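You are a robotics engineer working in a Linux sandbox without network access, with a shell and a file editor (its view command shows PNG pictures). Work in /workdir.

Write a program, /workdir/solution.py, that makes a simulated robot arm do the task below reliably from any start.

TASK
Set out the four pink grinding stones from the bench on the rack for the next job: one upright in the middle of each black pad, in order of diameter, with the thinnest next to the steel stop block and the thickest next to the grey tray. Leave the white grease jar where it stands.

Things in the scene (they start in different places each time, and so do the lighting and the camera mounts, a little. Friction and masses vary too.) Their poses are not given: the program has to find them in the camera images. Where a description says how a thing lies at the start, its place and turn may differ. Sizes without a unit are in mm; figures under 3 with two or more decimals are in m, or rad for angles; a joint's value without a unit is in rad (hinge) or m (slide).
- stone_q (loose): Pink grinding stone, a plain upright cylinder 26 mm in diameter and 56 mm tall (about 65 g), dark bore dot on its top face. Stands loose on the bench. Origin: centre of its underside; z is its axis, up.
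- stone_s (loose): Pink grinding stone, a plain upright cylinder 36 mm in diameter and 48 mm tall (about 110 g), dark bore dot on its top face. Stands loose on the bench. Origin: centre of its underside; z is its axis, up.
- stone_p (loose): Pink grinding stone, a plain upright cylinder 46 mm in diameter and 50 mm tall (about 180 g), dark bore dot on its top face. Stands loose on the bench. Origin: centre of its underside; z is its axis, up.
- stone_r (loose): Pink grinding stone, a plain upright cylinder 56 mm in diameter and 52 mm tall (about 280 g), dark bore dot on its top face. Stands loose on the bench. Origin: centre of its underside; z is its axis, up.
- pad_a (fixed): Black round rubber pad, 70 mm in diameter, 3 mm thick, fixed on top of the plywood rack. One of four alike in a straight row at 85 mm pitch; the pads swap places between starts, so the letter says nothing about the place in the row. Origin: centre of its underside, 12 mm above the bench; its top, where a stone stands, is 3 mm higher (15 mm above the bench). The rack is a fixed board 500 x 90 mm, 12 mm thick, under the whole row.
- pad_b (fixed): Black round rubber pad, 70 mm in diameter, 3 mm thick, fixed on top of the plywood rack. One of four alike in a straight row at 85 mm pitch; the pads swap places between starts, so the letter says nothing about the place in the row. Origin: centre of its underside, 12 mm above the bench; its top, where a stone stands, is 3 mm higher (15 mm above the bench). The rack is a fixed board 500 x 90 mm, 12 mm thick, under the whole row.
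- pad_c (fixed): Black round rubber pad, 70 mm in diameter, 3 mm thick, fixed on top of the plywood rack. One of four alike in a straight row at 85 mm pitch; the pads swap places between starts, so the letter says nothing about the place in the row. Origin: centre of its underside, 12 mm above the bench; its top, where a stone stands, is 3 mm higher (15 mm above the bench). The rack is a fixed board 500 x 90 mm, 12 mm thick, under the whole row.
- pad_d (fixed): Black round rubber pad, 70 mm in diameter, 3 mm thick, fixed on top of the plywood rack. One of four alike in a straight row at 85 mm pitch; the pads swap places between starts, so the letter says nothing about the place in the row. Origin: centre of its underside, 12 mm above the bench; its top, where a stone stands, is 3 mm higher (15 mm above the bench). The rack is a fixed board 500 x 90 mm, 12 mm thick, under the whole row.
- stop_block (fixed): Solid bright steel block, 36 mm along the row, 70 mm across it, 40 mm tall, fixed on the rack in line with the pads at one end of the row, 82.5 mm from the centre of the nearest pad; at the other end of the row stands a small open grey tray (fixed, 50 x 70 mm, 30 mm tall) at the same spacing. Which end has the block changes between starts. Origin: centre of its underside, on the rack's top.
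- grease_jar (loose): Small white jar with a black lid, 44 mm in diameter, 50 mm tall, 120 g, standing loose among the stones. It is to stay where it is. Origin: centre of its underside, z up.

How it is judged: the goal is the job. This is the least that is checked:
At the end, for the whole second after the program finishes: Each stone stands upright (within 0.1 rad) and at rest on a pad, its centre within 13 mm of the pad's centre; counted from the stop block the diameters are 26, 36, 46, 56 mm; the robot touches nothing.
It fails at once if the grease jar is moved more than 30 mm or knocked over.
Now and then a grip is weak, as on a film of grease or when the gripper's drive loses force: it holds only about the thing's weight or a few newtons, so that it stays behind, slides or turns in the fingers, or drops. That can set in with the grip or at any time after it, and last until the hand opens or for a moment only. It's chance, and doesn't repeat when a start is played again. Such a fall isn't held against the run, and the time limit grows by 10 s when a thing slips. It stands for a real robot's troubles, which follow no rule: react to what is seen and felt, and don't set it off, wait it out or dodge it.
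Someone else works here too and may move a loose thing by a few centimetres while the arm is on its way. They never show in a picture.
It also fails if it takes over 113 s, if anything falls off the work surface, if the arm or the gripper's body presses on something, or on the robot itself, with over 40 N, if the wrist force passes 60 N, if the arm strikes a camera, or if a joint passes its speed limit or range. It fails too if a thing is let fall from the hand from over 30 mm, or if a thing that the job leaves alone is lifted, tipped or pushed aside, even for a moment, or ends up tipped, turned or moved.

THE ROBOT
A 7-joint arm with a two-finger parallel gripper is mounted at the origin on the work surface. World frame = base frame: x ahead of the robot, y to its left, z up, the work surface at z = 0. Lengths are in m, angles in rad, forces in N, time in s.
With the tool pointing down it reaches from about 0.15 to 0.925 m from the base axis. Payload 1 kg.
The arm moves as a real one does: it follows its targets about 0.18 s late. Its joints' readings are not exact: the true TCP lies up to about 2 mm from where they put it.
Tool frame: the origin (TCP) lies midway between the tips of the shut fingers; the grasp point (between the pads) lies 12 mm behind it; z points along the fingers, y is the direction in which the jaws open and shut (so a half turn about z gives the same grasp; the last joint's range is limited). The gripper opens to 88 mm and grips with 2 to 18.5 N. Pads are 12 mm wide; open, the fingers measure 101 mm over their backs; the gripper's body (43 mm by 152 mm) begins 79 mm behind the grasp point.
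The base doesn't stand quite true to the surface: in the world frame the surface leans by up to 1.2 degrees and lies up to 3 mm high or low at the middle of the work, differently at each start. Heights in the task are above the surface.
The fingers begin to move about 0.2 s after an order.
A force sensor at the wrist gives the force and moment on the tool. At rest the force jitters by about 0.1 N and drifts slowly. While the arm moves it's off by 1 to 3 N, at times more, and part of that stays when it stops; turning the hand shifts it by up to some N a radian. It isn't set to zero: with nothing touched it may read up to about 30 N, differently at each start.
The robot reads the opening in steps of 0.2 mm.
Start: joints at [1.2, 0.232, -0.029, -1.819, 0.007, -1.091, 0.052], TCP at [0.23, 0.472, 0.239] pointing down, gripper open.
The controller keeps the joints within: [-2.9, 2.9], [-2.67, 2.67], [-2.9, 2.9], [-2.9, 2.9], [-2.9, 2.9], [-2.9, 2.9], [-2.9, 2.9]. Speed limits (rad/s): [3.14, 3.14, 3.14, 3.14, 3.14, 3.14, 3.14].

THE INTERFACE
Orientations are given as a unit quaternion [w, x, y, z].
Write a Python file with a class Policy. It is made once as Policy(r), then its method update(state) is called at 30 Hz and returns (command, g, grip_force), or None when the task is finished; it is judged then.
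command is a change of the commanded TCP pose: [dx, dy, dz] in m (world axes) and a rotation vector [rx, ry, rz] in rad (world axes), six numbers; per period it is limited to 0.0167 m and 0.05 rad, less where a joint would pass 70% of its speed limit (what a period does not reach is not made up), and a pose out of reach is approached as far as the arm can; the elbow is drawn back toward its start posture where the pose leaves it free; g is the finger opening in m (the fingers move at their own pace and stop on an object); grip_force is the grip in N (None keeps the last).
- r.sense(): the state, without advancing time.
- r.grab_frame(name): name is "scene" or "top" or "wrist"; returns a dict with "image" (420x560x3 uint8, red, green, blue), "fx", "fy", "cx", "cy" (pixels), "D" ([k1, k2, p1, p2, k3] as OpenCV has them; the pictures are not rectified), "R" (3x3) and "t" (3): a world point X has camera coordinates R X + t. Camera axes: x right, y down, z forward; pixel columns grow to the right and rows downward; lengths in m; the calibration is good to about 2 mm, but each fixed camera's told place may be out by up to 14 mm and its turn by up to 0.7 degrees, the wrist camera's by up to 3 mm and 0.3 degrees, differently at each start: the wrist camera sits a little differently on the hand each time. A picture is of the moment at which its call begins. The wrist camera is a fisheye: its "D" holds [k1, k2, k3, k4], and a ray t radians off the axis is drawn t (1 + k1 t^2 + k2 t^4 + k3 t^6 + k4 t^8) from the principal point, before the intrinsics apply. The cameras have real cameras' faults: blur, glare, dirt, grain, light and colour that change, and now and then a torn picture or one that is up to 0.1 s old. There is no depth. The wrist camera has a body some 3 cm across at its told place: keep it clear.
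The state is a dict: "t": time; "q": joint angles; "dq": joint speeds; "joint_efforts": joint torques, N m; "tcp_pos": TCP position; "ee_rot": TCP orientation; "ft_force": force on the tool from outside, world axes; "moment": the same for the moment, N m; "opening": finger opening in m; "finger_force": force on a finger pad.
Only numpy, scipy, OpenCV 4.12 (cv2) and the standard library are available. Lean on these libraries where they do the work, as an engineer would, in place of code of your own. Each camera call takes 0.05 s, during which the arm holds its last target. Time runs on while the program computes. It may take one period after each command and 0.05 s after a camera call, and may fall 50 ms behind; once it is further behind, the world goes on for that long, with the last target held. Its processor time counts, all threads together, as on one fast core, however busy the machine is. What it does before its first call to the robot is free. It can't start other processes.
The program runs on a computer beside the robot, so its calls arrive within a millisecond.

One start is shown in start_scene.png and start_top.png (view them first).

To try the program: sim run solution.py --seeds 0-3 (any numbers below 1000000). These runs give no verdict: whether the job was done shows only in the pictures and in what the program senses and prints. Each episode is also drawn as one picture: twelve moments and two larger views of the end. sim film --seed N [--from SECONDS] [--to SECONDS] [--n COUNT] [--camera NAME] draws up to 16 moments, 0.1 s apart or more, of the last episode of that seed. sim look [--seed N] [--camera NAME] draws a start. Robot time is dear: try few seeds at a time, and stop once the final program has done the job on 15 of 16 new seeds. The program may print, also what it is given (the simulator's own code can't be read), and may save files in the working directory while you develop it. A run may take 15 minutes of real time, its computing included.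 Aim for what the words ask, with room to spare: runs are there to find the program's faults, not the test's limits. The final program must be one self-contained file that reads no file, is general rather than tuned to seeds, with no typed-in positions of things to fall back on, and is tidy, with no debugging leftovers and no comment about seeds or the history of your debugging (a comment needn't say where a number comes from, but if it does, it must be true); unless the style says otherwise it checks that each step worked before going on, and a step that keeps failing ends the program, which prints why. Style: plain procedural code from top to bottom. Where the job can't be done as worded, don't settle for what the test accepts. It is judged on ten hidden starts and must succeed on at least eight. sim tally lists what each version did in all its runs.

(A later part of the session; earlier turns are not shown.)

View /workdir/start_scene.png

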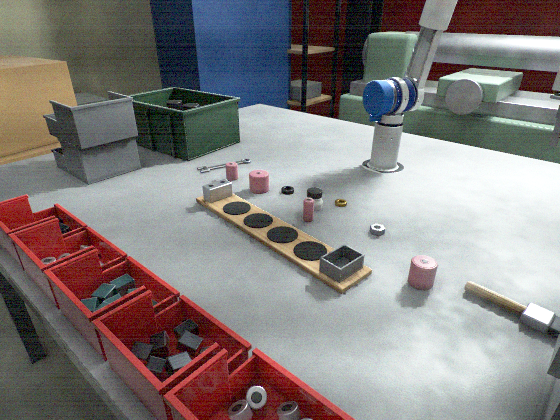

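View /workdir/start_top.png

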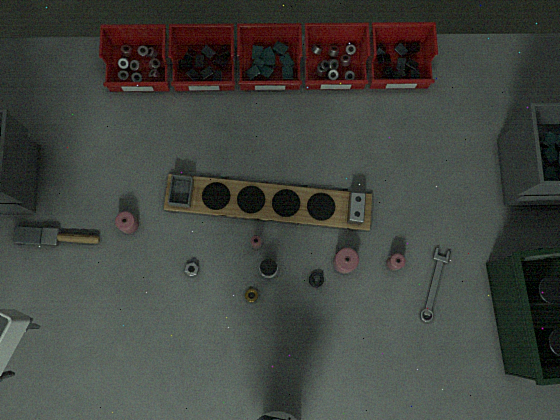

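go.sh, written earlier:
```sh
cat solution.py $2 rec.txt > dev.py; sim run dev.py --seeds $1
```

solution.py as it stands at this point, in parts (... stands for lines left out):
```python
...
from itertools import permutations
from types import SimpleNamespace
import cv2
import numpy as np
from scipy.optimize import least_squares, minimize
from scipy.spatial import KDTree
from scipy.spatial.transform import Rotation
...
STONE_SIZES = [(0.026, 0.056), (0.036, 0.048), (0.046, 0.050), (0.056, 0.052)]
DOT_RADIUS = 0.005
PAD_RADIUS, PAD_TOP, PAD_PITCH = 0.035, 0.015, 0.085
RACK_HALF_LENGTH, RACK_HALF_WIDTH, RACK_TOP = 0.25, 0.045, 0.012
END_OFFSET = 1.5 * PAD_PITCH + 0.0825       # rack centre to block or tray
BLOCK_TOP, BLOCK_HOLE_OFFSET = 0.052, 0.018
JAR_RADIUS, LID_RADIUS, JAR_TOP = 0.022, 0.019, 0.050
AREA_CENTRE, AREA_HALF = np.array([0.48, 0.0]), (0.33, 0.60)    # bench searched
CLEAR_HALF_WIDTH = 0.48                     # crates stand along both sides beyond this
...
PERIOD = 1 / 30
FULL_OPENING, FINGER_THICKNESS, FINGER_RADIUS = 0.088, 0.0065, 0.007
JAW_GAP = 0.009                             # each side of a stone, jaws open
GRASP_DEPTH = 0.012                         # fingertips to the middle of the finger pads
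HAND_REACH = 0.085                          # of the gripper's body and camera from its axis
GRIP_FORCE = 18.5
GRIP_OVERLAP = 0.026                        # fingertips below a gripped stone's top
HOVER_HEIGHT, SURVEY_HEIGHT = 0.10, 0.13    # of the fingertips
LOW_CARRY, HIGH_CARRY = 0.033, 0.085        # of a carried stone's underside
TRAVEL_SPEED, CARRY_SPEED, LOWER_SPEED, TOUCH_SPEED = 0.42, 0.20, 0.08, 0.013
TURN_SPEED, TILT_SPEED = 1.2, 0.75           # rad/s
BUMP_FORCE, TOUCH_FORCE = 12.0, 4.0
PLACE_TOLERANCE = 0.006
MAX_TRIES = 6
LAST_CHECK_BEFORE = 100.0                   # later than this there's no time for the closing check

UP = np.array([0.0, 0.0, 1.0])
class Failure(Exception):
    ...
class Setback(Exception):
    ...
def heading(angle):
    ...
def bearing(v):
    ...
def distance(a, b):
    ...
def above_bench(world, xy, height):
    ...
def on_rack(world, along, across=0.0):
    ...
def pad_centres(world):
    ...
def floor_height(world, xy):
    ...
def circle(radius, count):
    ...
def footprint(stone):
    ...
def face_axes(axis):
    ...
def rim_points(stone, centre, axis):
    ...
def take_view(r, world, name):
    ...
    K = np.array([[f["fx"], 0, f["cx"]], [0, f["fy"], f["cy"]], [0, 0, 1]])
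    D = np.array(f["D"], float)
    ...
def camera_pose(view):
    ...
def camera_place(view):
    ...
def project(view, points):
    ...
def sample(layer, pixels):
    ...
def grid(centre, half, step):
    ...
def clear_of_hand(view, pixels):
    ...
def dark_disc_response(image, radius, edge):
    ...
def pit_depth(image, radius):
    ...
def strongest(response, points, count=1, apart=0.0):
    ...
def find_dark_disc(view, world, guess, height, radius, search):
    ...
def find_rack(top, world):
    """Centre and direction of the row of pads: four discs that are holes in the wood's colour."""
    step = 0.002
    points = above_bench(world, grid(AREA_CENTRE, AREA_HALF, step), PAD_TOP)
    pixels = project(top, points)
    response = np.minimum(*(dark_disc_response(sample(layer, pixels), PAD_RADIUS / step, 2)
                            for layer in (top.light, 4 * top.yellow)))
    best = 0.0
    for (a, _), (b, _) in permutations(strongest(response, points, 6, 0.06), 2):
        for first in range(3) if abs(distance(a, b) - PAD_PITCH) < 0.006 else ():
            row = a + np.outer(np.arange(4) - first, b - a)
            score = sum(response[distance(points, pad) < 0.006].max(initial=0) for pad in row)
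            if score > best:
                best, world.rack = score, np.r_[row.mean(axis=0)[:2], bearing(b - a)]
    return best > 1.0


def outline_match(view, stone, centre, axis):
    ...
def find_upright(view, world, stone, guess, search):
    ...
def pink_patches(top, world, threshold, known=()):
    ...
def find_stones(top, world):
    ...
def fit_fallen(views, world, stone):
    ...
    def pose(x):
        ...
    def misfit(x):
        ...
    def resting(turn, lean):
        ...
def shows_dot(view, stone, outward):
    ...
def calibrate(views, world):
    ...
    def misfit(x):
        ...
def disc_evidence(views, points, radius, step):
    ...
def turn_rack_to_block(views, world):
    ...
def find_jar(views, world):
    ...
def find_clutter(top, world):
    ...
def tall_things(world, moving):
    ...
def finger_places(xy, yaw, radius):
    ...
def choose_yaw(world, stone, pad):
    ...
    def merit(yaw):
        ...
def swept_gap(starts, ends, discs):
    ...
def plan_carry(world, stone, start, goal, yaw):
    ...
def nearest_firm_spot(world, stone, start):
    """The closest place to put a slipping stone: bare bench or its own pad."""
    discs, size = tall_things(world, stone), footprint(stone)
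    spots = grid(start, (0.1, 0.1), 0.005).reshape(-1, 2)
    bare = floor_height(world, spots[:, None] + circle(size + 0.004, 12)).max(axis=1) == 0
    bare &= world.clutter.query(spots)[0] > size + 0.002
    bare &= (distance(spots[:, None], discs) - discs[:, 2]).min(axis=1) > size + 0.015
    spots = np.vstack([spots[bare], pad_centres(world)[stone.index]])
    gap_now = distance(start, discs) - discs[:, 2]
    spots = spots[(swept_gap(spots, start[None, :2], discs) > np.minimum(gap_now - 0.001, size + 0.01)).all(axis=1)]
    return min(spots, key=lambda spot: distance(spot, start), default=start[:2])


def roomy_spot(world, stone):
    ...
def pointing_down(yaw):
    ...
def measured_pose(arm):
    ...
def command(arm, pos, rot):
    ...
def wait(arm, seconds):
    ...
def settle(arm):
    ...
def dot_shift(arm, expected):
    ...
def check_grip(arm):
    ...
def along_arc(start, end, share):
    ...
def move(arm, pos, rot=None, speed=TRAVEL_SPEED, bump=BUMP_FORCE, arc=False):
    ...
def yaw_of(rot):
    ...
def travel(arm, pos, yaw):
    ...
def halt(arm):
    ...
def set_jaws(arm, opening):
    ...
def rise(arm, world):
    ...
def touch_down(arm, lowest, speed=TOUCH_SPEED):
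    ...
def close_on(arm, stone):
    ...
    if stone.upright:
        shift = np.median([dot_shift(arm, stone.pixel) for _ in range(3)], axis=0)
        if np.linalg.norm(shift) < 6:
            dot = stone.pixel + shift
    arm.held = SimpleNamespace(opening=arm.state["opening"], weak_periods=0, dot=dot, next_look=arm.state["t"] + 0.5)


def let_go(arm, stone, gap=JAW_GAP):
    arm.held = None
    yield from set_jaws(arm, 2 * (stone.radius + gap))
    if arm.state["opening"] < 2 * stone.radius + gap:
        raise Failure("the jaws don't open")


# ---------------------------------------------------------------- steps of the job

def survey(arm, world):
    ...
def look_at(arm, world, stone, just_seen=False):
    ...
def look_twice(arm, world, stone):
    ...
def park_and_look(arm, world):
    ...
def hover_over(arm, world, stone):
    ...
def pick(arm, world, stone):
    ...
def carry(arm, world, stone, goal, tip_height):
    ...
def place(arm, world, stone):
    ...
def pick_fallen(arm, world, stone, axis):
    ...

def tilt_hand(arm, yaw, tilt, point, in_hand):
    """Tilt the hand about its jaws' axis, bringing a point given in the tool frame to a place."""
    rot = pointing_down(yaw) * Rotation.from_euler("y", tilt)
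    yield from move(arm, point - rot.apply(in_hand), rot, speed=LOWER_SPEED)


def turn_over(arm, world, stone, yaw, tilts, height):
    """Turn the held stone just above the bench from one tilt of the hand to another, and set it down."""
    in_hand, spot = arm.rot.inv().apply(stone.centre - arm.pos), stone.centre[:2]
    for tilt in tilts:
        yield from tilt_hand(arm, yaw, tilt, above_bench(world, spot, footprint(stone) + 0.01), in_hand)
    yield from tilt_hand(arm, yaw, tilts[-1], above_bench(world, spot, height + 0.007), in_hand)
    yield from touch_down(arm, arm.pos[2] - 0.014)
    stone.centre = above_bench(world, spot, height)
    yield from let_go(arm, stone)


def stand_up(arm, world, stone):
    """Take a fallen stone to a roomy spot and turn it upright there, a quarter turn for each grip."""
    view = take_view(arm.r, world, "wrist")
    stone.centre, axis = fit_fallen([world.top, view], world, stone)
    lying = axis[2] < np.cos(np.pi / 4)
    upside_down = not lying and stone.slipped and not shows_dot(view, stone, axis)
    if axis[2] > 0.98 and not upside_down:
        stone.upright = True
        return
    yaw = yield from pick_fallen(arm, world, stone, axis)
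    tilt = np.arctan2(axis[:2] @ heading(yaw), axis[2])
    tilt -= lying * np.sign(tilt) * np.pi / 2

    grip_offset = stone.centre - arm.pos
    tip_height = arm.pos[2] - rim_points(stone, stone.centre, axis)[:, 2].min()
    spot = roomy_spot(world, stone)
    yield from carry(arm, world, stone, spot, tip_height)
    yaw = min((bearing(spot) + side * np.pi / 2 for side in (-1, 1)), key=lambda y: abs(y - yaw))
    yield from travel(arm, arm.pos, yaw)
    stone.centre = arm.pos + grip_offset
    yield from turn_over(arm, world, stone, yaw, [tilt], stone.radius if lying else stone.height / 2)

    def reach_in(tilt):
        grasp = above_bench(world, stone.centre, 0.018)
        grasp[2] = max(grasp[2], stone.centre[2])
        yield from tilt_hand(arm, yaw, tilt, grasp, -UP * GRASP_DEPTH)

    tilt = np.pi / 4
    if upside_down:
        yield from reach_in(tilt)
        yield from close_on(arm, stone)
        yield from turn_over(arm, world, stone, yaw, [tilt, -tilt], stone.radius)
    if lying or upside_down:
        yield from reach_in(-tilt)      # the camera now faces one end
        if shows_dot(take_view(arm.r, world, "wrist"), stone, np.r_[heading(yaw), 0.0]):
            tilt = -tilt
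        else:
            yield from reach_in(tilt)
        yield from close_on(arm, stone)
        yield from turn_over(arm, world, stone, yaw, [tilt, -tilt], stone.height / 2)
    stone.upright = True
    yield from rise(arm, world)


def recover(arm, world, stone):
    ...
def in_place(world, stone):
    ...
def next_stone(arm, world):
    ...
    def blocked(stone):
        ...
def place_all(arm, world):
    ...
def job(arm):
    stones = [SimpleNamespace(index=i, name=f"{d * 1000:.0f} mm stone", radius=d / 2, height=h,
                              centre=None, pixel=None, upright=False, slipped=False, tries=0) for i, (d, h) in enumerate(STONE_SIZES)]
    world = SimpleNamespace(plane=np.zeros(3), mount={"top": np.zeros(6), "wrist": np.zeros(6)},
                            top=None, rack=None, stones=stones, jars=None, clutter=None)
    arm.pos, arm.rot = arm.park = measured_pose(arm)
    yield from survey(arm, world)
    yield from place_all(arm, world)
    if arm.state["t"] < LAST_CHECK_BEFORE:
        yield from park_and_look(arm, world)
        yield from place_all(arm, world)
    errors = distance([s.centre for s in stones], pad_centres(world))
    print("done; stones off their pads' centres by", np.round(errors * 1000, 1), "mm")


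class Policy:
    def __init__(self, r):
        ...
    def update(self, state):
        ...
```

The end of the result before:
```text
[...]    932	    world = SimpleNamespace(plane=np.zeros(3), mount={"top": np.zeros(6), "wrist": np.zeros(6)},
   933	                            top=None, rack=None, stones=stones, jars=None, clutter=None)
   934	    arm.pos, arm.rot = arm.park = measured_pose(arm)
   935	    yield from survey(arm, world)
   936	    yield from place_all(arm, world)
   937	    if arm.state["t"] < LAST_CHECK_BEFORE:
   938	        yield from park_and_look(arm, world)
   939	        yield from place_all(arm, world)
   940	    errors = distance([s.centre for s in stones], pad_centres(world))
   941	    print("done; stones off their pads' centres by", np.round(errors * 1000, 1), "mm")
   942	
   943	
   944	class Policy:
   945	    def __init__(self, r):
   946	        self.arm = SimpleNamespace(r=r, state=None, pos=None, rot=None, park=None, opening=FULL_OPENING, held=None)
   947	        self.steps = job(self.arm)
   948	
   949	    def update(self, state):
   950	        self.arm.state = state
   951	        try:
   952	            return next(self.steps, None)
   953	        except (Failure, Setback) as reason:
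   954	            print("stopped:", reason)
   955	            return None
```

```bash
cd /workdir; python3 - <<'E'
exec(open('ed.py').read())
rep('''def let_go(arm, stone, gap=JAW_GAP):
    arm.held = None
    yield from set_jaws(arm, 2 * (stone.radius + gap))
    if arm.state["opening"] < 2 * stone.radius + gap:''','''def let_go(arm, stone):
    arm.held = None
    yield from set_jaws(arm, 2 * (stone.radius + JAW_GAP))
    if arm.state["opening"] < 2 * stone.radius + JAW_GAP:''')
rep('''        for first in range(3) if abs(distance(a, b) - PAD_PITCH) < 0.006 else ():
''','''        if abs(distance(a, b) - PAD_PITCH) > 0.006:
            continue
        for first in range(3):
''')
rep('''    """The closest place to put a slipping stone: bare bench or its own pad."""
''','''    """The closest place to put a slipping stone: where it came from, bare bench or its own pad."""
    if distance(start, stone.centre) < 0.012:
        return start[:2]
''')
rep('''    stones = [SimpleNamespace(index=i, name=f"{d * 1000:.0f} mm stone", radius=d / 2, height=h,
                              centre=None, pixel=None, upright=False, slipped=False, tries=0) for i, (d, h) in enumerate(STONE_SIZES)]
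''','''    stones = [SimpleNamespace(index=i, name=f"{d * 1000:.0f} mm stone", radius=d / 2, height=h,
                              centre=None, pixel=None, upright=False, slipped=False, tries=0)
              for i, (d, h) in enumerate(STONE_SIZES)]
''')
rep("0.75           # rad/s","0.75          # rad/s")
rep('''    def reach_in(tilt):
        grasp = above_bench(world, stone.centre, 0.018)
        grasp[2] = max(grasp[2], stone.centre[2])
        yield from tilt_hand(arm, yaw, tilt, grasp, -UP * GRASP_DEPTH)

''','')
s=s.replace("reach_in(tilt)","reach_in(arm, world, stone, yaw, tilt)").replace("reach_in(-tilt)","reach_in(arm, world, stone, yaw, -tilt)")
rep('''def turn_over(''','''def reach_in(arm, world, stone, yaw, tilt):
    """Tilt the open hand round the stone's middle, keeping the fingertips off the bench."""
    grasp = above_bench(world, stone.centre, 0.018)
    grasp[2] = max(grasp[2], stone.centre[2])
    yield from tilt_hand(arm, yaw, tilt, grasp, -UP * GRASP_DEPTH)


def turn_over(''')
save()
E
sed -n 292,690p solution.py; awk 'length>120' solution.py; sim run solution.py --seeds 100-107
```

```text

def find_stones(top, world):
    """Place the stones from the top view; one not seen standing gets a left-over pink patch."""
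    patches = pink_patches(top, world, 0.2) + pink_patches(top, world, 0.1)
    for stone in world.stones:
        dots = (find_upright(top, world, stone, patch, 0.045) for patch in patches)
        dot = next((d for d in dots if d is not None), None)
        stone.upright = dot is not None
        if stone.upright:
            stone.centre = dot - UP * stone.height / 2
    standing = [s for s in world.stones if s.upright]
    patches = pink_patches(top, world, 0.2, standing) or pink_patches(top, world, 0.1, standing)
    for stone in (s for s in world.stones if not s.upright):
        if stone.centre is not None:
            patches.sort(key=lambda p: distance(p, stone.centre))
        if patches:
            stone.centre = patches.pop(0)
    return all(s.centre is not None for s in world.stones)


def fit_fallen(views, world, stone):
    """Centre and axis (its upper end) of a stone that lies, leans or is upside down, from its outlines."""
    def pose(x):
        return x[:3], np.r_[np.cos(x[4]) * heading(x[3]), np.sin(x[4])]

    def misfit(x):
        centre, axis = pose(x)
        sunk = above_bench(world, centre, 0.0)[2] - rim_points(stone, centre, axis)[:, 2].min()
        unlikely = 50 * max(sunk - 0.002, 0) + 0.1 * np.sin(2 * x[4]) ** 2    # leaning needs a prop
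        return unlikely - np.mean([outline_match(view, stone, centre, axis) for view in views])

    def resting(turn, lean):
        height = stone.radius * np.cos(lean) + stone.height / 2 * np.sin(lean)
        return np.r_[above_bench(world, stone.centre, floor_height(world, stone.centre) + height), turn, lean]

    turns = np.arange(12) * np.pi / 12
    groups = [(0.0, turns[:6]), (0.0, turns[6:]), (1.1, 2 * turns), (np.pi / 2, turns[::6])]
    starts = [min((resting(turn, lean) for turn in choices), key=misfit) for lean, choices in groups]
    steps = np.vstack([np.zeros(5), np.diag([0.005, 0.005, 0.005, 0.2, 0.2])])
    fits = [minimize(misfit, x, method="Nelder-Mead", options=dict(initial_simplex=x + steps, maxfev=150))
            for x in starts]
    best = min(fits, key=lambda fit: fit.fun)
    if best.fun > -0.3:
        raise Setback("can't make out how it lies")
    centre, axis = pose(best.x)
    return centre, axis if axis[2] >= 0 else -axis


def shows_dot(view, stone, outward):
    """Whether the end face that this direction points out of has the bore dot."""
    offsets = grid(np.zeros(2), (0.02, 0.02), 0.001)
    face = stone.centre + outward * stone.height / 2 + offsets @ face_axes(outward)
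    depth = pit_depth(sample(view.light, project(view, face)), 9)[distance(offsets, (0, 0)) < 0.008].max()
    return depth > 0.08


def calibrate(views, world):
    """Fit the bench's plane, the camera mounts and the rack to the pads and bore dots seen."""
    stones = [s for s in world.stones if s.upright]
    heights = np.array([PAD_TOP] * 4 + [s.height for s in stones])
    sightings = []
    for view in views:
        seen = {}
        for i, pad in enumerate(pad_centres(world)):
            rim = project(view, above_bench(world, grid(pad, (PAD_RADIUS, PAD_RADIUS), PAD_RADIUS), PAD_TOP))
            if clear_of_hand(view, rim).all():
                centre, contrast = find_dark_disc(view, world, pad, PAD_TOP, PAD_RADIUS, 0.04)
                if contrast > 0.2:
                    seen[i] = centre
        for i, stone in enumerate(stones):
            if clear_of_hand(view, project(view, stone.centre)):
                dot = find_upright(view, world, stone, stone.centre, 0.05)
                if dot is not None:
                    seen[4 + i] = dot
        if seen:
            sightings.append((view, list(seen), project(view, np.array(list(seen.values())))))
    if sum(len(ids) for view, ids, _ in sightings if view.name == "wrist") < 6:
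        raise Failure("the wrist camera saw too little to measure the bench")
    spread = np.r_[0.003, 0.012, 0.012, [0.003] * 3, [0.002] * 3, [0.008] * 3, [0.008] * 3]

    def misfit(x):
        world.plane[:], world.mount["wrist"][:], world.mount["top"][:] = x[:3], x[3:9], x[9:15]
        world.rack = x[15:18]
        points = above_bench(world, np.vstack([pad_centres(world), x[18:].reshape(-1, 2)]), heights)
        errors = [(project(view, points[ids]) - pixels).ravel() / 0.4 for view, ids, pixels in sightings]
        return np.concatenate(errors + [x[:15] / spread])

    x = np.concatenate([np.zeros(15), world.rack] + [s.centre[:2] for s in stones])
    for loss in ("soft_l1", "cauchy"):
        x = least_squares(misfit, x, loss=loss, f_scale=2.0, x_scale=0.01, ftol=1e-3, max_nfev=25).x
    misfit(x)
    for stone, xy in zip(stones, x[18:].reshape(-1, 2)):
        stone.centre = above_bench(world, xy, stone.height / 2)


def disc_evidence(views, points, radius, step):
    """Dark-disc response on a level grid, averaged over the views that show each place."""
    total, weight = 0.0, 2.0
    for view in views:
        pixels = project(view, points)
        shown = clear_of_hand(view, pixels)
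        response = dark_disc_response(sample(view.light, pixels), radius / step, 0.0025 / step)
        total, weight = total + shown * np.clip(response, -0.25, 0.25), weight + shown
    return total / weight


def turn_rack_to_block(views, world):
    """Tell the block, with the two dark holes in its top, from the tray."""
    scores = []
    for end in (-END_OFFSET, END_OFFSET):
        holes = []
        for side in (-BLOCK_HOLE_OFFSET, BLOCK_HOLE_OFFSET):
            hole = on_rack(world, end, side)
            points = above_bench(world, grid(hole, (0.016, 0.016), 0.001), BLOCK_TOP)
            holes.append(disc_evidence(views, points, DOT_RADIUS, 0.001)[distance(points, hole) < 0.004].max())
        scores.append(np.mean(holes))
    if abs(scores[0] - scores[1]) < 0.03:
        raise Failure("can't tell the stop block from the tray")
    if scores[1] > scores[0]:
        world.rack[2] += np.pi


def find_jar(views, world):
    """The jar's lid is the dark disc that lines up across the views at the jar's height."""
    step = 0.003
    points = above_bench(world, grid(AREA_CENTRE, (0.27, 0.52), step), JAR_TOP)
    evidence = disc_evidence(views, points, LID_RADIUS, step)
    for along in np.linspace(-END_OFFSET, END_OFFSET, 15):
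        evidence[distance(points, on_rack(world, along)) < 0.06] = 0
    for stone in world.stones:
        if stone.upright:
            evidence[distance(points, stone.centre) < stone.radius + JAR_RADIUS] = 0
    peaks = strongest(evidence, points, 3, 0.04)
    return [p for p, strength in peaks if strength > 0.8 * peaks[0][1]]


def find_clutter(top, world):
    """Places with sharp edges in the top view: small parts and tools lying about."""
    points = above_bench(world, grid(AREA_CENTRE, AREA_HALF, 0.002), 0.01)
    light = sample(cv2.medianBlur(top.light, 3), project(top, points))
    detail = cv2.GaussianBlur(light, (0, 0), 1.0) - cv2.GaussianBlur(light, (0, 0), 2.5)
    clutter = points[np.abs(detail) > 0.06]
    for stone in world.stones:
        if stone.upright:
            for end in (-0.5, 0.5):
                face, eye = stone.centre + UP * end * stone.height, camera_place(top)
                shown_at = face + (face - eye) * (face[2] - 0.01) / (eye[2] - face[2])
                clutter = clutter[distance(clutter, shown_at) > stone.radius + 0.008]
    return KDTree(clutter[:, :2])


# ---------------------------------------------------------------- planning

def tall_things(world, moving):
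    """Discs (x, y, radius) covering whatever a low hand could hit."""
    discs = [(*jar[:2], JAR_RADIUS + 0.003) for jar in world.jars]
    discs += [(*on_rack(world, end, side), radius)
              for end, radius in ((-END_OFFSET, 0.025), (END_OFFSET, 0.031)) for side in (-0.018, 0.018)]
    discs += [(*s.centre[:2], footprint(s)) for s in world.stones if s is not moving]
    return np.array(discs)


def finger_places(xy, yaw, radius):
    side = (radius + FINGER_THICKNESS / 2) * heading(yaw + np.pi / 2)
    return np.array([xy[:2] + side, xy[:2] - side])


def choose_yaw(world, stone, pad):
    """The hand's turn that keeps the open fingers furthest from other things."""
    discs = tall_things(world, stone)
    easy = (bearing(stone.centre) + bearing(pad)) / 2

    def merit(yaw):
        at_stone = finger_places(stone.centre, yaw, stone.radius + JAW_GAP)
        fingers = np.vstack([at_stone, finger_places(pad, yaw, stone.radius + JAW_GAP)])
        gaps = distance(fingers[:, None], discs) - discs[:, 2] - FINGER_RADIUS
        low_gap = min(world.clutter.query(at_stone)[0].min(), 0.02)
        hand = stone.centre[:2] + HAND_REACH * heading(yaw + np.array([-1, 0, 1]) * np.pi / 2).T
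        overhang = max(np.abs(hand[:, 1]).max() - CLEAR_HALF_WIDTH, 0)
        return (3 * min(gaps[:2].min(), 0.03) + 3 * min(gaps[2:].min(), 0.015) + low_gap
                - 0.3 * overhang - 0.005 * abs(yaw - easy))

    return max(easy + np.linspace(-np.pi / 2, np.pi / 2, 25), key=merit)


def swept_gap(starts, ends, discs):
    """Least gap between each straight run of a point and each disc."""
    run = (ends - starts)[:, None]
    to_disc = discs[:, :2] - starts[:, None]
    share = np.clip((to_disc * run).sum(-1) / ((run * run).sum(-1) + 1e-9), 0, 1)
    return distance(to_disc, share[..., None] * run) - discs[:, 2]


def plan_carry(world, stone, start, goal, yaw):
    """Way points and height for a carry: low and round the other things, else over them."""
    discs = tall_things(world, stone)
    middle = (start[:2] + goal[:2]) / 2
    vias = np.vstack([middle, grid(middle, (0.25, 0.40), 0.015).reshape(-1, 2)])
    reach = np.linalg.norm(vias, axis=1)
    vias = vias[(reach > 0.3) & (reach < 0.78) & (np.abs(vias[:, 1]) < CLEAR_HALF_WIDTH - HAND_REACH)]
    parts = [(np.zeros(2), footprint(stone))]
    parts += [(offset, FINGER_RADIUS) for offset in finger_places(np.zeros(2), yaw, stone.radius)]
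    cost = distance(vias, start) + distance(vias, goal)
    for end in (start[:2], goal[:2]):
        gap = np.min([swept_gap(vias + o, end[None] + o, discs) - size for o, size in parts], axis=0)
        gap_at_end = np.min([distance(end + o, discs) - discs[:, 2] - size for o, size in parts], axis=0)
        cost += 8 * np.maximum(np.minimum(gap_at_end, 0.04) - gap, 0).max(axis=1)
        run = end + np.linspace(0, 1, 10)[:, None, None] * (vias - end)
        cost += distance(vias, end) * np.mean(floor_height(world, run) > 0, axis=0)     # keep over flat bench
        cost[(gap < np.minimum(gap_at_end - 0.001, 0.018)).any(axis=1)] = np.inf
    if np.isinf(cost.min()):
        return [goal[:2]], HIGH_CARRY
    via = vias[cost.argmin()]
    straight = swept_gap(start[None, :2], goal[None, :2], np.array([[*via, 0.0]])).item() < 0.001
    return ([goal[:2]] if straight else [via, goal[:2]]), LOW_CARRY


def nearest_firm_spot(world, stone, start):
    """The closest place to put a slipping stone: where it came from, bare bench or its own pad."""
    if distance(start, stone.centre) < 0.012:
        return start[:2]
    discs, size = tall_things(world, stone), footprint(stone)
    spots = grid(start, (0.1, 0.1), 0.005).reshape(-1, 2)
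    bare = floor_height(world, spots[:, None] + circle(size + 0.004, 12)).max(axis=1) == 0
    bare &= world.clutter.query(spots)[0] > size + 0.002
    bare &= (distance(spots[:, None], discs) - discs[:, 2]).min(axis=1) > size + 0.015
    spots = np.vstack([spots[bare], pad_centres(world)[stone.index]])
    gap_now = distance(start, discs) - discs[:, 2]
    spots = spots[(swept_gap(spots, start[None, :2], discs) > np.minimum(gap_now - 0.001, size + 0.01)).all(axis=1)]
    return min(spots, key=lambda spot: distance(spot, start), default=start[:2])


def roomy_spot(world, stone):
    """A place on the bench with room to tilt the hand both ways, square to the arm."""
    spots = np.array([reach * heading(angle) for reach in np.arange(0.35, 0.51, 0.03)
                      for angle in np.linspace(-0.8, 0.8, 33)])
    spots = spots[np.abs(spots[:, 1]) < CLEAR_HALF_WIDTH - 0.2]
    swing = 0.12 * heading(bearing(spots.T) + np.pi / 2).T
    room = np.minimum(swept_gap(spots - swing, spots + swing, tall_things(world, stone)).min(axis=1), 0.09)
    bare = np.minimum(world.clutter.query(spots)[0], 0.06)
    return spots[np.argmax(room + 2 * bare - 0.03 * distance(spots, stone.centre))]


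# ---------------------------------------------------------------- moving

def pointing_down(yaw):
    return Rotation.from_euler("xz", [np.pi, yaw])


def measured_pose(arm):
    return np.array(arm.state["tcp_pos"]), Rotation.from_quat(arm.state["ee_rot"], scalar_first=True)


def command(arm, pos, rot):
    """One period: move the commanded pose to pos, rot."""
    change = np.r_[pos - arm.pos, (rot * arm.rot.inv()).as_rotvec()]
    arm.pos, arm.rot = pos, rot
    yield change, arm.opening, GRIP_FORCE


def wait(arm, seconds):
    for _ in range(round(seconds / PERIOD)):
        yield from command(arm, arm.pos, arm.rot)


def settle(arm):
    """Wait until the hand has caught up with its target and stands still."""
    yield from wait(arm, 0.23)
    for _ in range(20):
        pos, rot = measured_pose(arm)
        yield from wait(arm, PERIOD)
        new_pos, new_rot = measured_pose(arm)
        if np.linalg.norm(new_pos - pos) < 0.0003 and (new_rot * rot.inv()).magnitude() < 0.003:
            break


def dot_shift(arm, expected):
    """How far from an expected pixel a wrist picture shows the held stone's dot; 0 if glare hides it."""
    grey = cv2.cvtColor(arm.r.grab_frame("wrist")["image"], cv2.COLOR_RGB2GRAY)
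    u, v = np.round(expected).astype(int)
    patch = np.log(grey[v - 33:v + 25, u - 20:u + 21].astype(np.float32) + 10)
    _, depth, _, pixel = cv2.minMaxLoc(pit_depth(patch, 8)[15:-15, 15:-15])
    return np.array([u - 5, v - 18]) + pixel - expected if depth > 0.07 else np.zeros(2)


def check_grip(arm):
    """Raise a Setback if the held stone is felt or seen to slip."""
    held = arm.held
    if arm.state["opening"] < held.opening - 0.005:
        raise Setback("it dropped out of the hand")
    held.weak_periods = held.weak_periods + 1 if arm.state["finger_force"] < GRIP_FORCE / 2 else 0
    if held.weak_periods >= 2:
        raise Setback("the grip went weak")
    if held.dot is not None and arm.state["t"] > held.next_look:
        held.next_look = arm.state["t"] + 0.3
        if all(np.linalg.norm(dot_shift(arm, held.dot)) > 3.5 for _ in range(2)):
            raise Setback("it slid in the fingers")


def along_arc(start, end, share):
    """A point on the way from start to end that swings round the robot's base."""
    polar = [np.array([np.linalg.norm(p[:2]), bearing(p), p[2]]) for p in (start, end)]
    reach, angle, z = polar[0] + share * (polar[1] - polar[0])
    return np.r_[reach * heading(angle), z]


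def move(arm, pos, rot=None, speed=TRAVEL_SPEED, bump=BUMP_FORCE, arc=False):
    """Move smoothly to a pose and stop; gives up on a bump or if a held stone slips."""
    rot = arm.rot if rot is None else rot
    force = np.array(arm.state["ft_force"])
    for _ in range(3):
        from_pos, from_rot = arm.pos, arm.rot
        turn, length = (rot * from_rot.inv()).as_rotvec(), np.linalg.norm(pos - from_pos)
        seconds = 1.5 * max(length / speed, np.linalg.norm(turn) / TURN_SPEED,
                            np.linalg.norm(turn[:2]) / TILT_SPEED, 1.35 * np.sqrt(length))
        for u in np.linspace(0, 1, int(seconds / PERIOD) + 2)[1:]:
            u = u * u * (3 - 2 * u)
            point = along_arc(from_pos, pos, u) if arc else from_pos + u * (pos - from_pos)
            yield from command(arm, point, Rotation.from_rotvec(u * turn) * from_rot)
            if np.linalg.norm(arm.state["ft_force"] - force) > bump:
                yield from halt(arm)
                raise Setback("the hand bumped into something")
            if arm.held:
                check_grip(arm)
        yield from settle(arm)
        at_pos, at_rot = measured_pose(arm)
        if np.linalg.norm(at_pos - pos) < 0.004 and (at_rot * rot.inv()).magnitude() < 0.03:
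            return
        arm.pos, arm.rot = at_pos, at_rot
    raise Setback("the arm didn't reach its target")


def yaw_of(rot):
    return bearing(rot.apply([1.0, 0.0, 0.0]))


def travel(arm, pos, yaw):
    """Swing to a place with the hand pointing down, turning it the way that keeps the wrist in range."""
    start, now = arm.pos, yaw_of(arm.rot)
    legs = 1 if abs(yaw - now) < 3.0 else 2
    for share in np.linspace(0, 1, legs + 1)[1:]:
        yield from move(arm, along_arc(start, pos, share), pointing_down(now + share * (yaw - now)), arc=True)


def halt(arm):
    """Draw the commanded position back to where the hand is now."""
    pos = measured_pose(arm)[0]
    for waypoint in np.linspace(arm.pos, pos, int(np.linalg.norm(pos - arm.pos) / 0.008) + 2)[1:]:
        yield from command(arm, waypoint, arm.rot)
    yield from settle(arm)


def set_jaws(arm, opening):
    """Order an opening and wait until the fingers have stopped."""
    arm.opening = min(opening, FULL_OPENING)
    yield from wait(arm, 0.3)
    for _ in range(25):
        before = arm.state["opening"]
        yield from wait(arm, 0.1)
        if abs(arm.state["opening"] - before) < 0.0005:
            break


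def rise(arm, world):
    height = above_bench(world, arm.pos, HOVER_HEIGHT)[2]
    if arm.pos[2] < height - 0.002:
        yield from move(arm, np.r_[arm.pos[:2], height], speed=CARRY_SPEED, bump=2 * BUMP_FORCE)


def touch_down(arm, lowest, speed=TOUCH_SPEED):
    """Lower slowly until the held stone meets its support, or down to the lowest height."""
    force = arm.state["ft_force"][2]
    while arm.pos[2] > lowest and arm.state["ft_force"][2] - force < TOUCH_FORCE:
        yield from command(arm, arm.pos - UP * speed * PERIOD, arm.rot)
    yield from halt(arm)


def close_on(arm, stone):
    """Grip the stone between the fingers and check its diameter."""
    yield from set_jaws(arm, 0.0)
    if abs(arm.state["opening"] - 2 * stone.radius) > 0.004:
        width = arm.state["opening"]
        yield from set_jaws(arm, max(width, 2 * stone.radius) + 2 * JAW_GAP)
        raise Setback(f"the jaws closed to {width * 1000:.0f} mm")
    dot = None
    if stone.upright:
        shift = np.median([dot_shift(arm, stone.pixel) for _ in range(3)], axis=0)
        if np.linalg.norm(shift) < 6:
            dot = stone.pixel + shift
    arm.held = SimpleNamespace(opening=arm.state["opening"], weak_periods=0, dot=dot, next_look=arm.state["t"] + 0.5)


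def let_go(arm, stone):
    arm.held = None
    yield from set_jaws(arm, 2 * (stone.radius + JAW_GAP))
    if arm.state["opening"] < 2 * stone.radius + JAW_GAP:
        raise Failure("the jaws don't open")


seed 100: ran (65.88 s, 1.47 s of it while the program computed)
  peaks (forces smoothed over 0.04 s; joint_speed as a share of its limit): {'wrist_N': 6.5, 'joint_speed': 0.5}
  printed:
    22.9 s: 46 mm stone placed
    34.3 s: 36 mm stone placed
    47.1 s: 56 mm stone placed
    62.1 s: 26 mm stone placed
    done; stones off their pads' centres by [0.9 1.  1.5 1.3] mm
seed 101: ran (77.94 s, 1.81 s of it while the program computed)
  peaks (forces smoothed over 0.04 s; joint_speed as a share of its limit): {'wrist_N': 16.4, 'joint_speed': 0.51}
  printed:
    20.9 s: 36 mm stone placed
    35.9 s: 56 mm stone placed
    46.0 s: 26 mm stone: it slid in the fingers
    55.4 s: 26 mm stone: it slid in the fingers
    73.6 s: 46 mm stone placed
    done; stones off their pads' centres by [1.2 1.3 1.8 0.8] mm
seed 102: ran (63.97 s, 1.58 s of it while the program computed)
  peaks (forces smoothed over 0.04 s; joint_speed as a share of its limit): {'wrist_N': 7.3, 'joint_speed': 0.48}; upsets: ['stone_q was moved 26 mm at 5.5 s']
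  printed:
    21.8 s: 56 mm stone placed
    34.2 s: 26 mm stone placed
    45.3 s: 46 mm stone placed
    59.4 s: 36 mm stone placed
    done; stones off their pads' centres by [1.4 2.3 1.6 2.2] mm
seed 103: ran (67.74 s, 1.69 s of it while the program computed)
  peaks (forces smoothed over 0.04 s; joint_speed as a share of its limit): {'wrist_N': 8.73, 'joint_speed': 0.51}; upsets: ['stone_q was moved 18 mm at 3.3 s']
  printed:
    22.8 s: 46 mm stone placed
    33.6 s: 26 mm stone placed
    48.7 s: 56 mm stone placed
    63.4 s: 36 mm stone placed
    done; stones off their pads' centres by [0.4 1.1 0.6 0.7] mm
seed 104: ran (68.0 s, 1.53 s of it while the program computed)
  peaks (forces smoothed over 0.04 s; joint_speed as a share of its limit): {'wrist_N': 7.46, 'joint_speed': 0.51}
  printed:
    24.4 s: 56 mm stone placed
    36.7 s: 36 mm stone placed
    40.9 s: 26 mm stone: the grip went weak
    52.3 s: 26 mm stone placed
    63.5 s: 46 mm stone placed
    done; stones off their pads' centres by [1.3 1.8 0.9 1.3] mm
seed 105: ran (74.83 s, 1.63 s of it while the program computed)
  peaks (forces smoothed over 0.04 s; joint_speed as a share of its limit): {'wrist_N': 14.82, 'joint_speed': 0.46}; upsets: ['stone_q was moved 29 mm at 4.4 s']
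  printed:
    22.1 s: 56 mm stone placed
    28.4 s: 36 mm stone: the grip went weak
    35.1 s: 36 mm stone: the grip went weak
    45.7 s: 36 mm stone placed
    56.6 s: 26 mm stone placed
    70.8 s: 46 mm stone placed
    done; stones off their pads' centres by [0.8 1.3 1.6 1.9] mm
seed 106: ran (58.47 s, 1.75 s of it while the program computed)
  peaks (forces smoothed over 0.04 s; joint_speed as a share of its limit): {'wrist_N': 6.05, 'joint_speed': 0.48}
  printed:
    21.6 s: 46 mm stone placed
    31.1 s: 56 mm stone placed
    43.9 s: 36 mm stone placed
    54.2 s: 26 mm stone placed
    done; stones off their pads' centres by [1.7 0.8 1.  1.5] mm
seed 107: ran (65.99 s, 1.61 s of it while the program computed)
  peaks (forces smoothed over 0.04 s; joint_speed as a share of its limit): {'wrist_N': 7.71, 'joint_speed': 0.55}
  printed:
    21.0 s: 26 mm stone placed
    33.5 s: 46 mm stone placed
    45.1 s: 36 mm stone placed
    60.9 s: 56 mm stone placed
    done; stones off their pads' centres by [0.7 1.3 1.9 1.9] mm
seed 100 drawn, picture: /workdir/pics/film_50_100.png
seed 101 drawn, picture: /workdir/pics/film_50_101.png
seed 102 drawn, picture: /workdir/pics/film_50_102.png
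seed 103 drawn, picture: /workdir/pics/film_50_103.png
seed 104 drawn, picture: /workdir/pics/film_50_104.png
seed 105 drawn, picture: /workdir/pics/film_50_105.png
seed 106 drawn, picture: /workdir/pics/film_50_106.png
seed 107 drawn, picture: /workdir/pics/film_50_107.png
8 run
```

```bash
cd /workdir; sim film --seed 101 --from 43.5 --to 58.5 --n 16 --camera wrist; sim run solution.py --seeds 108-115 | tee b2.txt
```

```text
picture: /workdir/pics/part_4_101.png
seed 108: ran (62.65 s, 1.62 s of it while the program computed)
  peaks (forces smoothed over 0.04 s; joint_speed as a share of its limit): {'wrist_N': 6.66, 'joint_speed': 0.45}; upsets: ['stone_q was moved 27 mm at 1.6 s']
  printed:
    21.7 s: 46 mm stone placed
    32.6 s: 56 mm stone placed
    45.7 s: 26 mm stone placed
    58.1 s: 36 mm stone placed
    done; stones off their pads' centres by [1.5 1.1 1.6 1.8] mm
seed 109: ran (61.39 s, 1.66 s of it while the program computed)
  peaks (forces smoothed over 0.04 s; joint_speed as a share of its limit): {'wrist_N': 7.24, 'joint_speed': 0.48}
  printed:
    22.5 s: 26 mm stone placed
    34.7 s: 36 mm stone placed
    45.0 s: 56 mm stone placed
    57.2 s: 46 mm stone placed
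    done; stones off their pads' centres by [1.9 2.  2.8 2. ] mm
seed 110: ran (63.18 s, 1.64 s of it while the program computed)
  peaks (forces smoothed over 0.04 s; joint_speed as a share of its limit): {'wrist_N': 7.5, 'joint_speed': 0.49}
  printed:
    23.9 s: 56 mm stone placed
    34.1 s: 26 mm stone placed
    46.8 s: 46 mm stone placed
    58.8 s: 36 mm stone placed
    done; stones off their pads' centres by [2.1 1.5 1.9 1.9] mm
seed 111: ran (66.2 s, 1.63 s of it while the program computed)
  peaks (forces smoothed over 0.04 s; joint_speed as a share of its limit): {'wrist_N': 7.04, 'joint_speed': 0.46}
  printed:
    23.0 s: 56 mm stone placed
    34.3 s: 36 mm stone placed
    47.1 s: 46 mm stone placed
    62.3 s: 26 mm stone placed
    done; stones off their pads' centres by [0.7 1.6 1.  1.8] mm
seed 112: ran (68.78 s, 2.0 s of it while the program computed)
  peaks (forces smoothed over 0.04 s; joint_speed as a share of its limit): {'wrist_N': 7.24, 'joint_speed': 0.48}
  printed:
    22.8 s: 56 mm stone placed
    33.4 s: 36 mm stone placed
    45.4 s: 26 mm stone placed
    50.9 s: 46 mm stone: it slid in the fingers
    64.5 s: 46 mm stone placed
    done; stones off their pads' centres by [1.4 1.6 1.2 2.2] mm
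seed 113: ran (65.56 s, 1.68 s of it while the program computed)
  peaks (forces smoothed over 0.04 s; joint_speed as a share of its limit): {'wrist_N': 7.54, 'joint_speed': 0.5}
  printed:
    21.7 s: 46 mm stone placed
    32.9 s: 26 mm stone placed
    47.1 s: 56 mm stone placed
    61.1 s: 36 mm stone placed
    done; stones off their pads' centres by [1.5 1.2 1.  1.4] mm
seed 114: ran (67.34 s, 1.66 s of it while the program computed)
  peaks (forces smoothed over 0.04 s; joint_speed as a share of its limit): {'wrist_N': 6.83, 'joint_speed': 0.51}
  printed:
    22.7 s: 56 mm stone placed
    34.0 s: 46 mm stone placed
    44.9 s: 26 mm stone placed
    49.4 s: 36 mm stone: the grip went weak
    63.0 s: 36 mm stone placed
    done; stones off their pads' centres by [2.  1.8 1.9 2. ] mm
seed 115: ran (64.52 s, 1.95 s of it while the program computed)
  peaks (forces smoothed over 0.04 s; joint_speed as a share of its limit): {'wrist_N': 6.55, 'joint_speed': 0.5}
  printed:
    23.1 s: 46 mm stone placed
    37.0 s: 56 mm stone placed
    49.9 s: 36 mm stone placed
    60.0 s: 26 mm stone placed
    done; stones off their pads' centres by [1.2 0.8 1.5 0.8] mm
seed 108 drawn, picture: /workdir/pics/film_58_108.png
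seed 109 drawn, picture: /workdir/pics/film_58_109.png
seed 110 drawn, picture: /workdir/pics/film_58_110.png
seed 111 drawn, picture: /workdir/pics/film_58_111.png
seed 112 drawn, picture: /workdir/pics/film_58_112.png
seed 113 drawn, picture: /workdir/pics/film_58_113.png
seed 114 drawn, picture: /workdir/pics/film_58_114.png
seed 115 drawn, picture: /workdir/pics/film_58_115.png
8 run
```

```bash
cd /workdir; python3 - <<'E'
import cv2,numpy as np
ims=[]
for s in range(100,116):
    im=cv2.imread(f'pics/film_{50 if s<108 else 58}_{s}.png')[675:,600:][110:370,60:540].copy()
    cv2.putText(im,str(s),(5,20),0,.7,(0,255,255),2); ims.append(im)
cv2.imwrite('m.png',np.vstack([np.hstack(ims[i:i+4]) for i in range(0,16,4)]))
E
sim tally
```

View /workdir/m.png

View /workdir/pics/part_4_101.png

```text
version 1, probe.py: 1 runs, on seeds 1; peak wrist force 1 N, highest fall 0 mm, largest shift of a thing to be left alone 0 mm
version 2, probe.py: 6 runs, on seeds 0-5; peak wrist force 1 N, highest fall 0 mm, largest shift of a thing to be left alone 0 mm
version 3, dev.py: 3 runs, on seeds 0-2; peak wrist force 10 N, highest fall 0 mm, largest shift of a thing to be left alone 0 mm
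version 4, dev.py: 4 runs, on seeds 0-3; peak wrist force 12 N, highest fall 0 mm, largest shift of a thing to be left alone 0 mm
version 5, dev.py: 4 runs, on seeds 0-3; peak wrist force 24 N, highest fall 68 mm, largest shift of a thing to be left alone 17 mm
version 6, dev.py: 4 runs, on seeds 4-7; peak wrist force 46 N, highest fall 4 mm, largest shift of a thing to be left alone 0 mm
version 7, dev.py: 4 runs, on seeds 5-8; peak wrist force 19 N, highest fall 4 mm, largest shift of a thing to be left alone 0 mm
version 8, dev.py: 8 runs, on seeds 10-17; peak wrist force 12 N, highest fall 0 mm, largest shift of a thing to be left alone 0 mm
version 9, dev.py: 4 runs, on seeds 20-23; peak wrist force 33 N, highest fall 21 mm, largest shift of a thing to be left alone 1 mm
version 10, dev.py: 4 runs, on seeds 20-23; peak wrist force 29 N, highest fall 19 mm, largest shift of a thing to be left alone 5 mm
version 11, solution.py as it stands: 16 runs, on seeds 100-115; peak wrist force 16 N, highest fall 0 mm, largest shift of a thing to be left alone 0 mm
```

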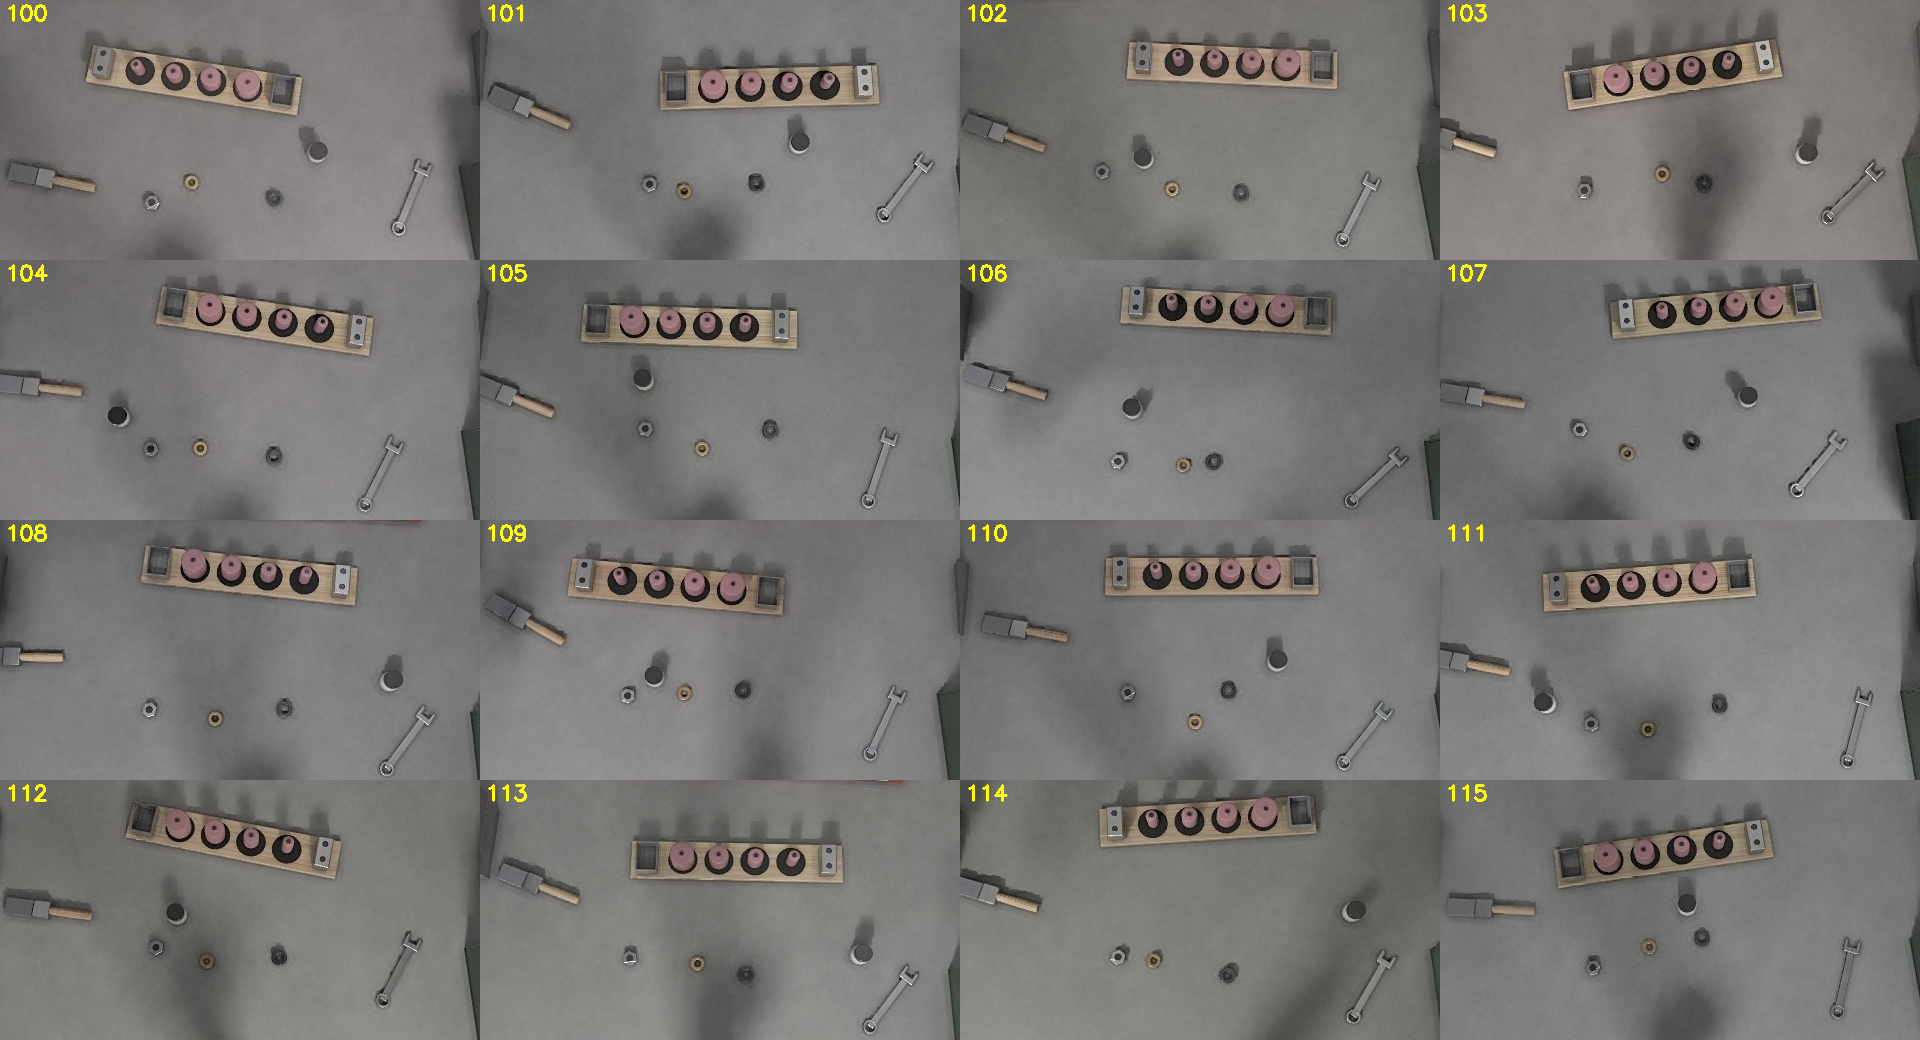

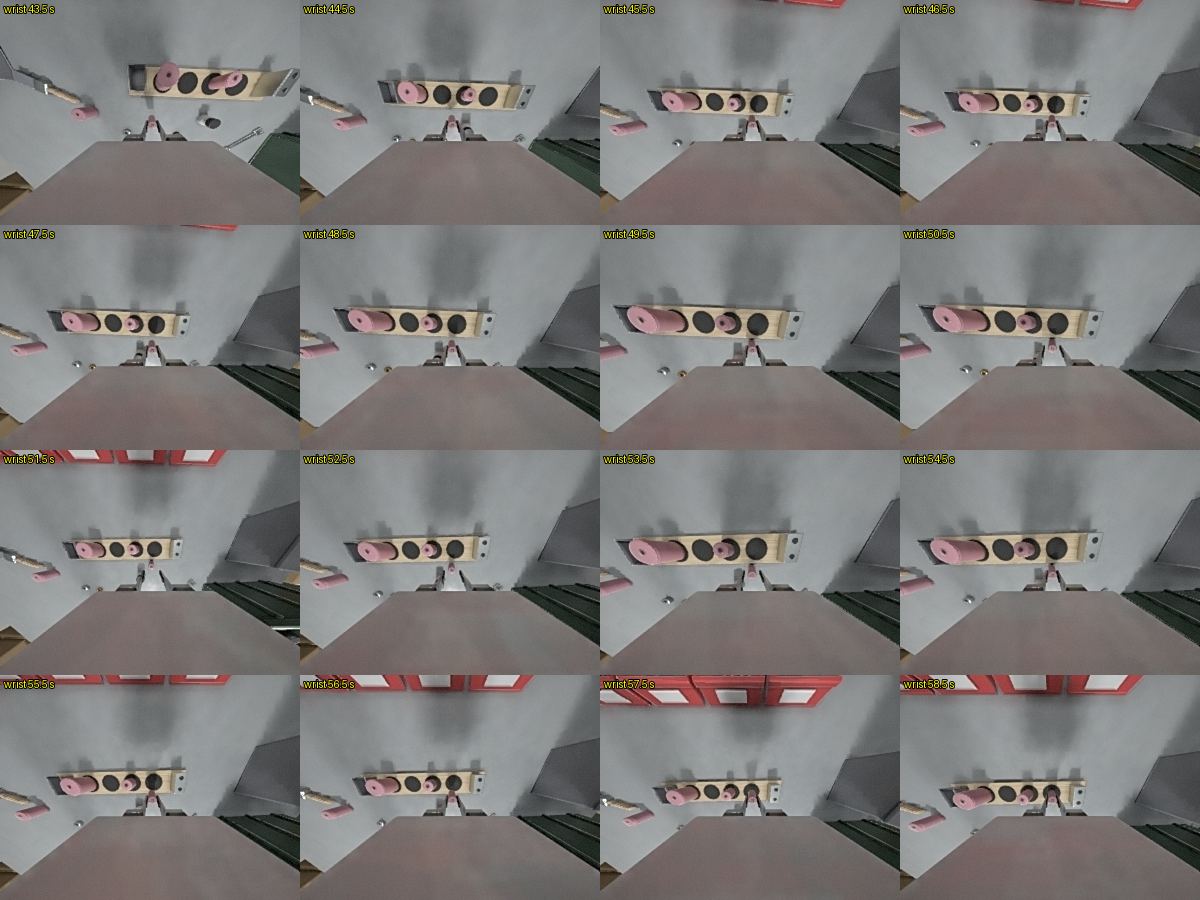

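```bash
cd /workdir; rm -rf d __pycache__ dev.py probe.py p1.py t[1-6].py ed.py go.sh *.txt m*.png c[01].png; ls; grep -n "print(\|open(" solution.py
```

```text
pics
salv.py
solution.py
start_scene.png
start_top.png
102:def footprint(stone):
450:    discs += [(*s.centre[:2], footprint(s)) for s in world.stones if s is not moving]
492:    parts = [(np.zeros(2), footprint(stone))]
513:    discs, size = tall_things(world, stone), footprint(stone)
831:        yield from tilt_hand(arm, yaw, tilt, above_bench(world, spot, footprint(stone) + 0.01), in_hand)
929:                print(f"{arm.state['t']:.1f} s: {stone.name} placed")
931:            print(f"{arm.state['t']:.1f} s: {stone.name}: {reason}")
948:    print("done; stones off their pads' centres by", np.round(errors * 1000, 1), "mm")
961:            print("stopped:", reason)
```

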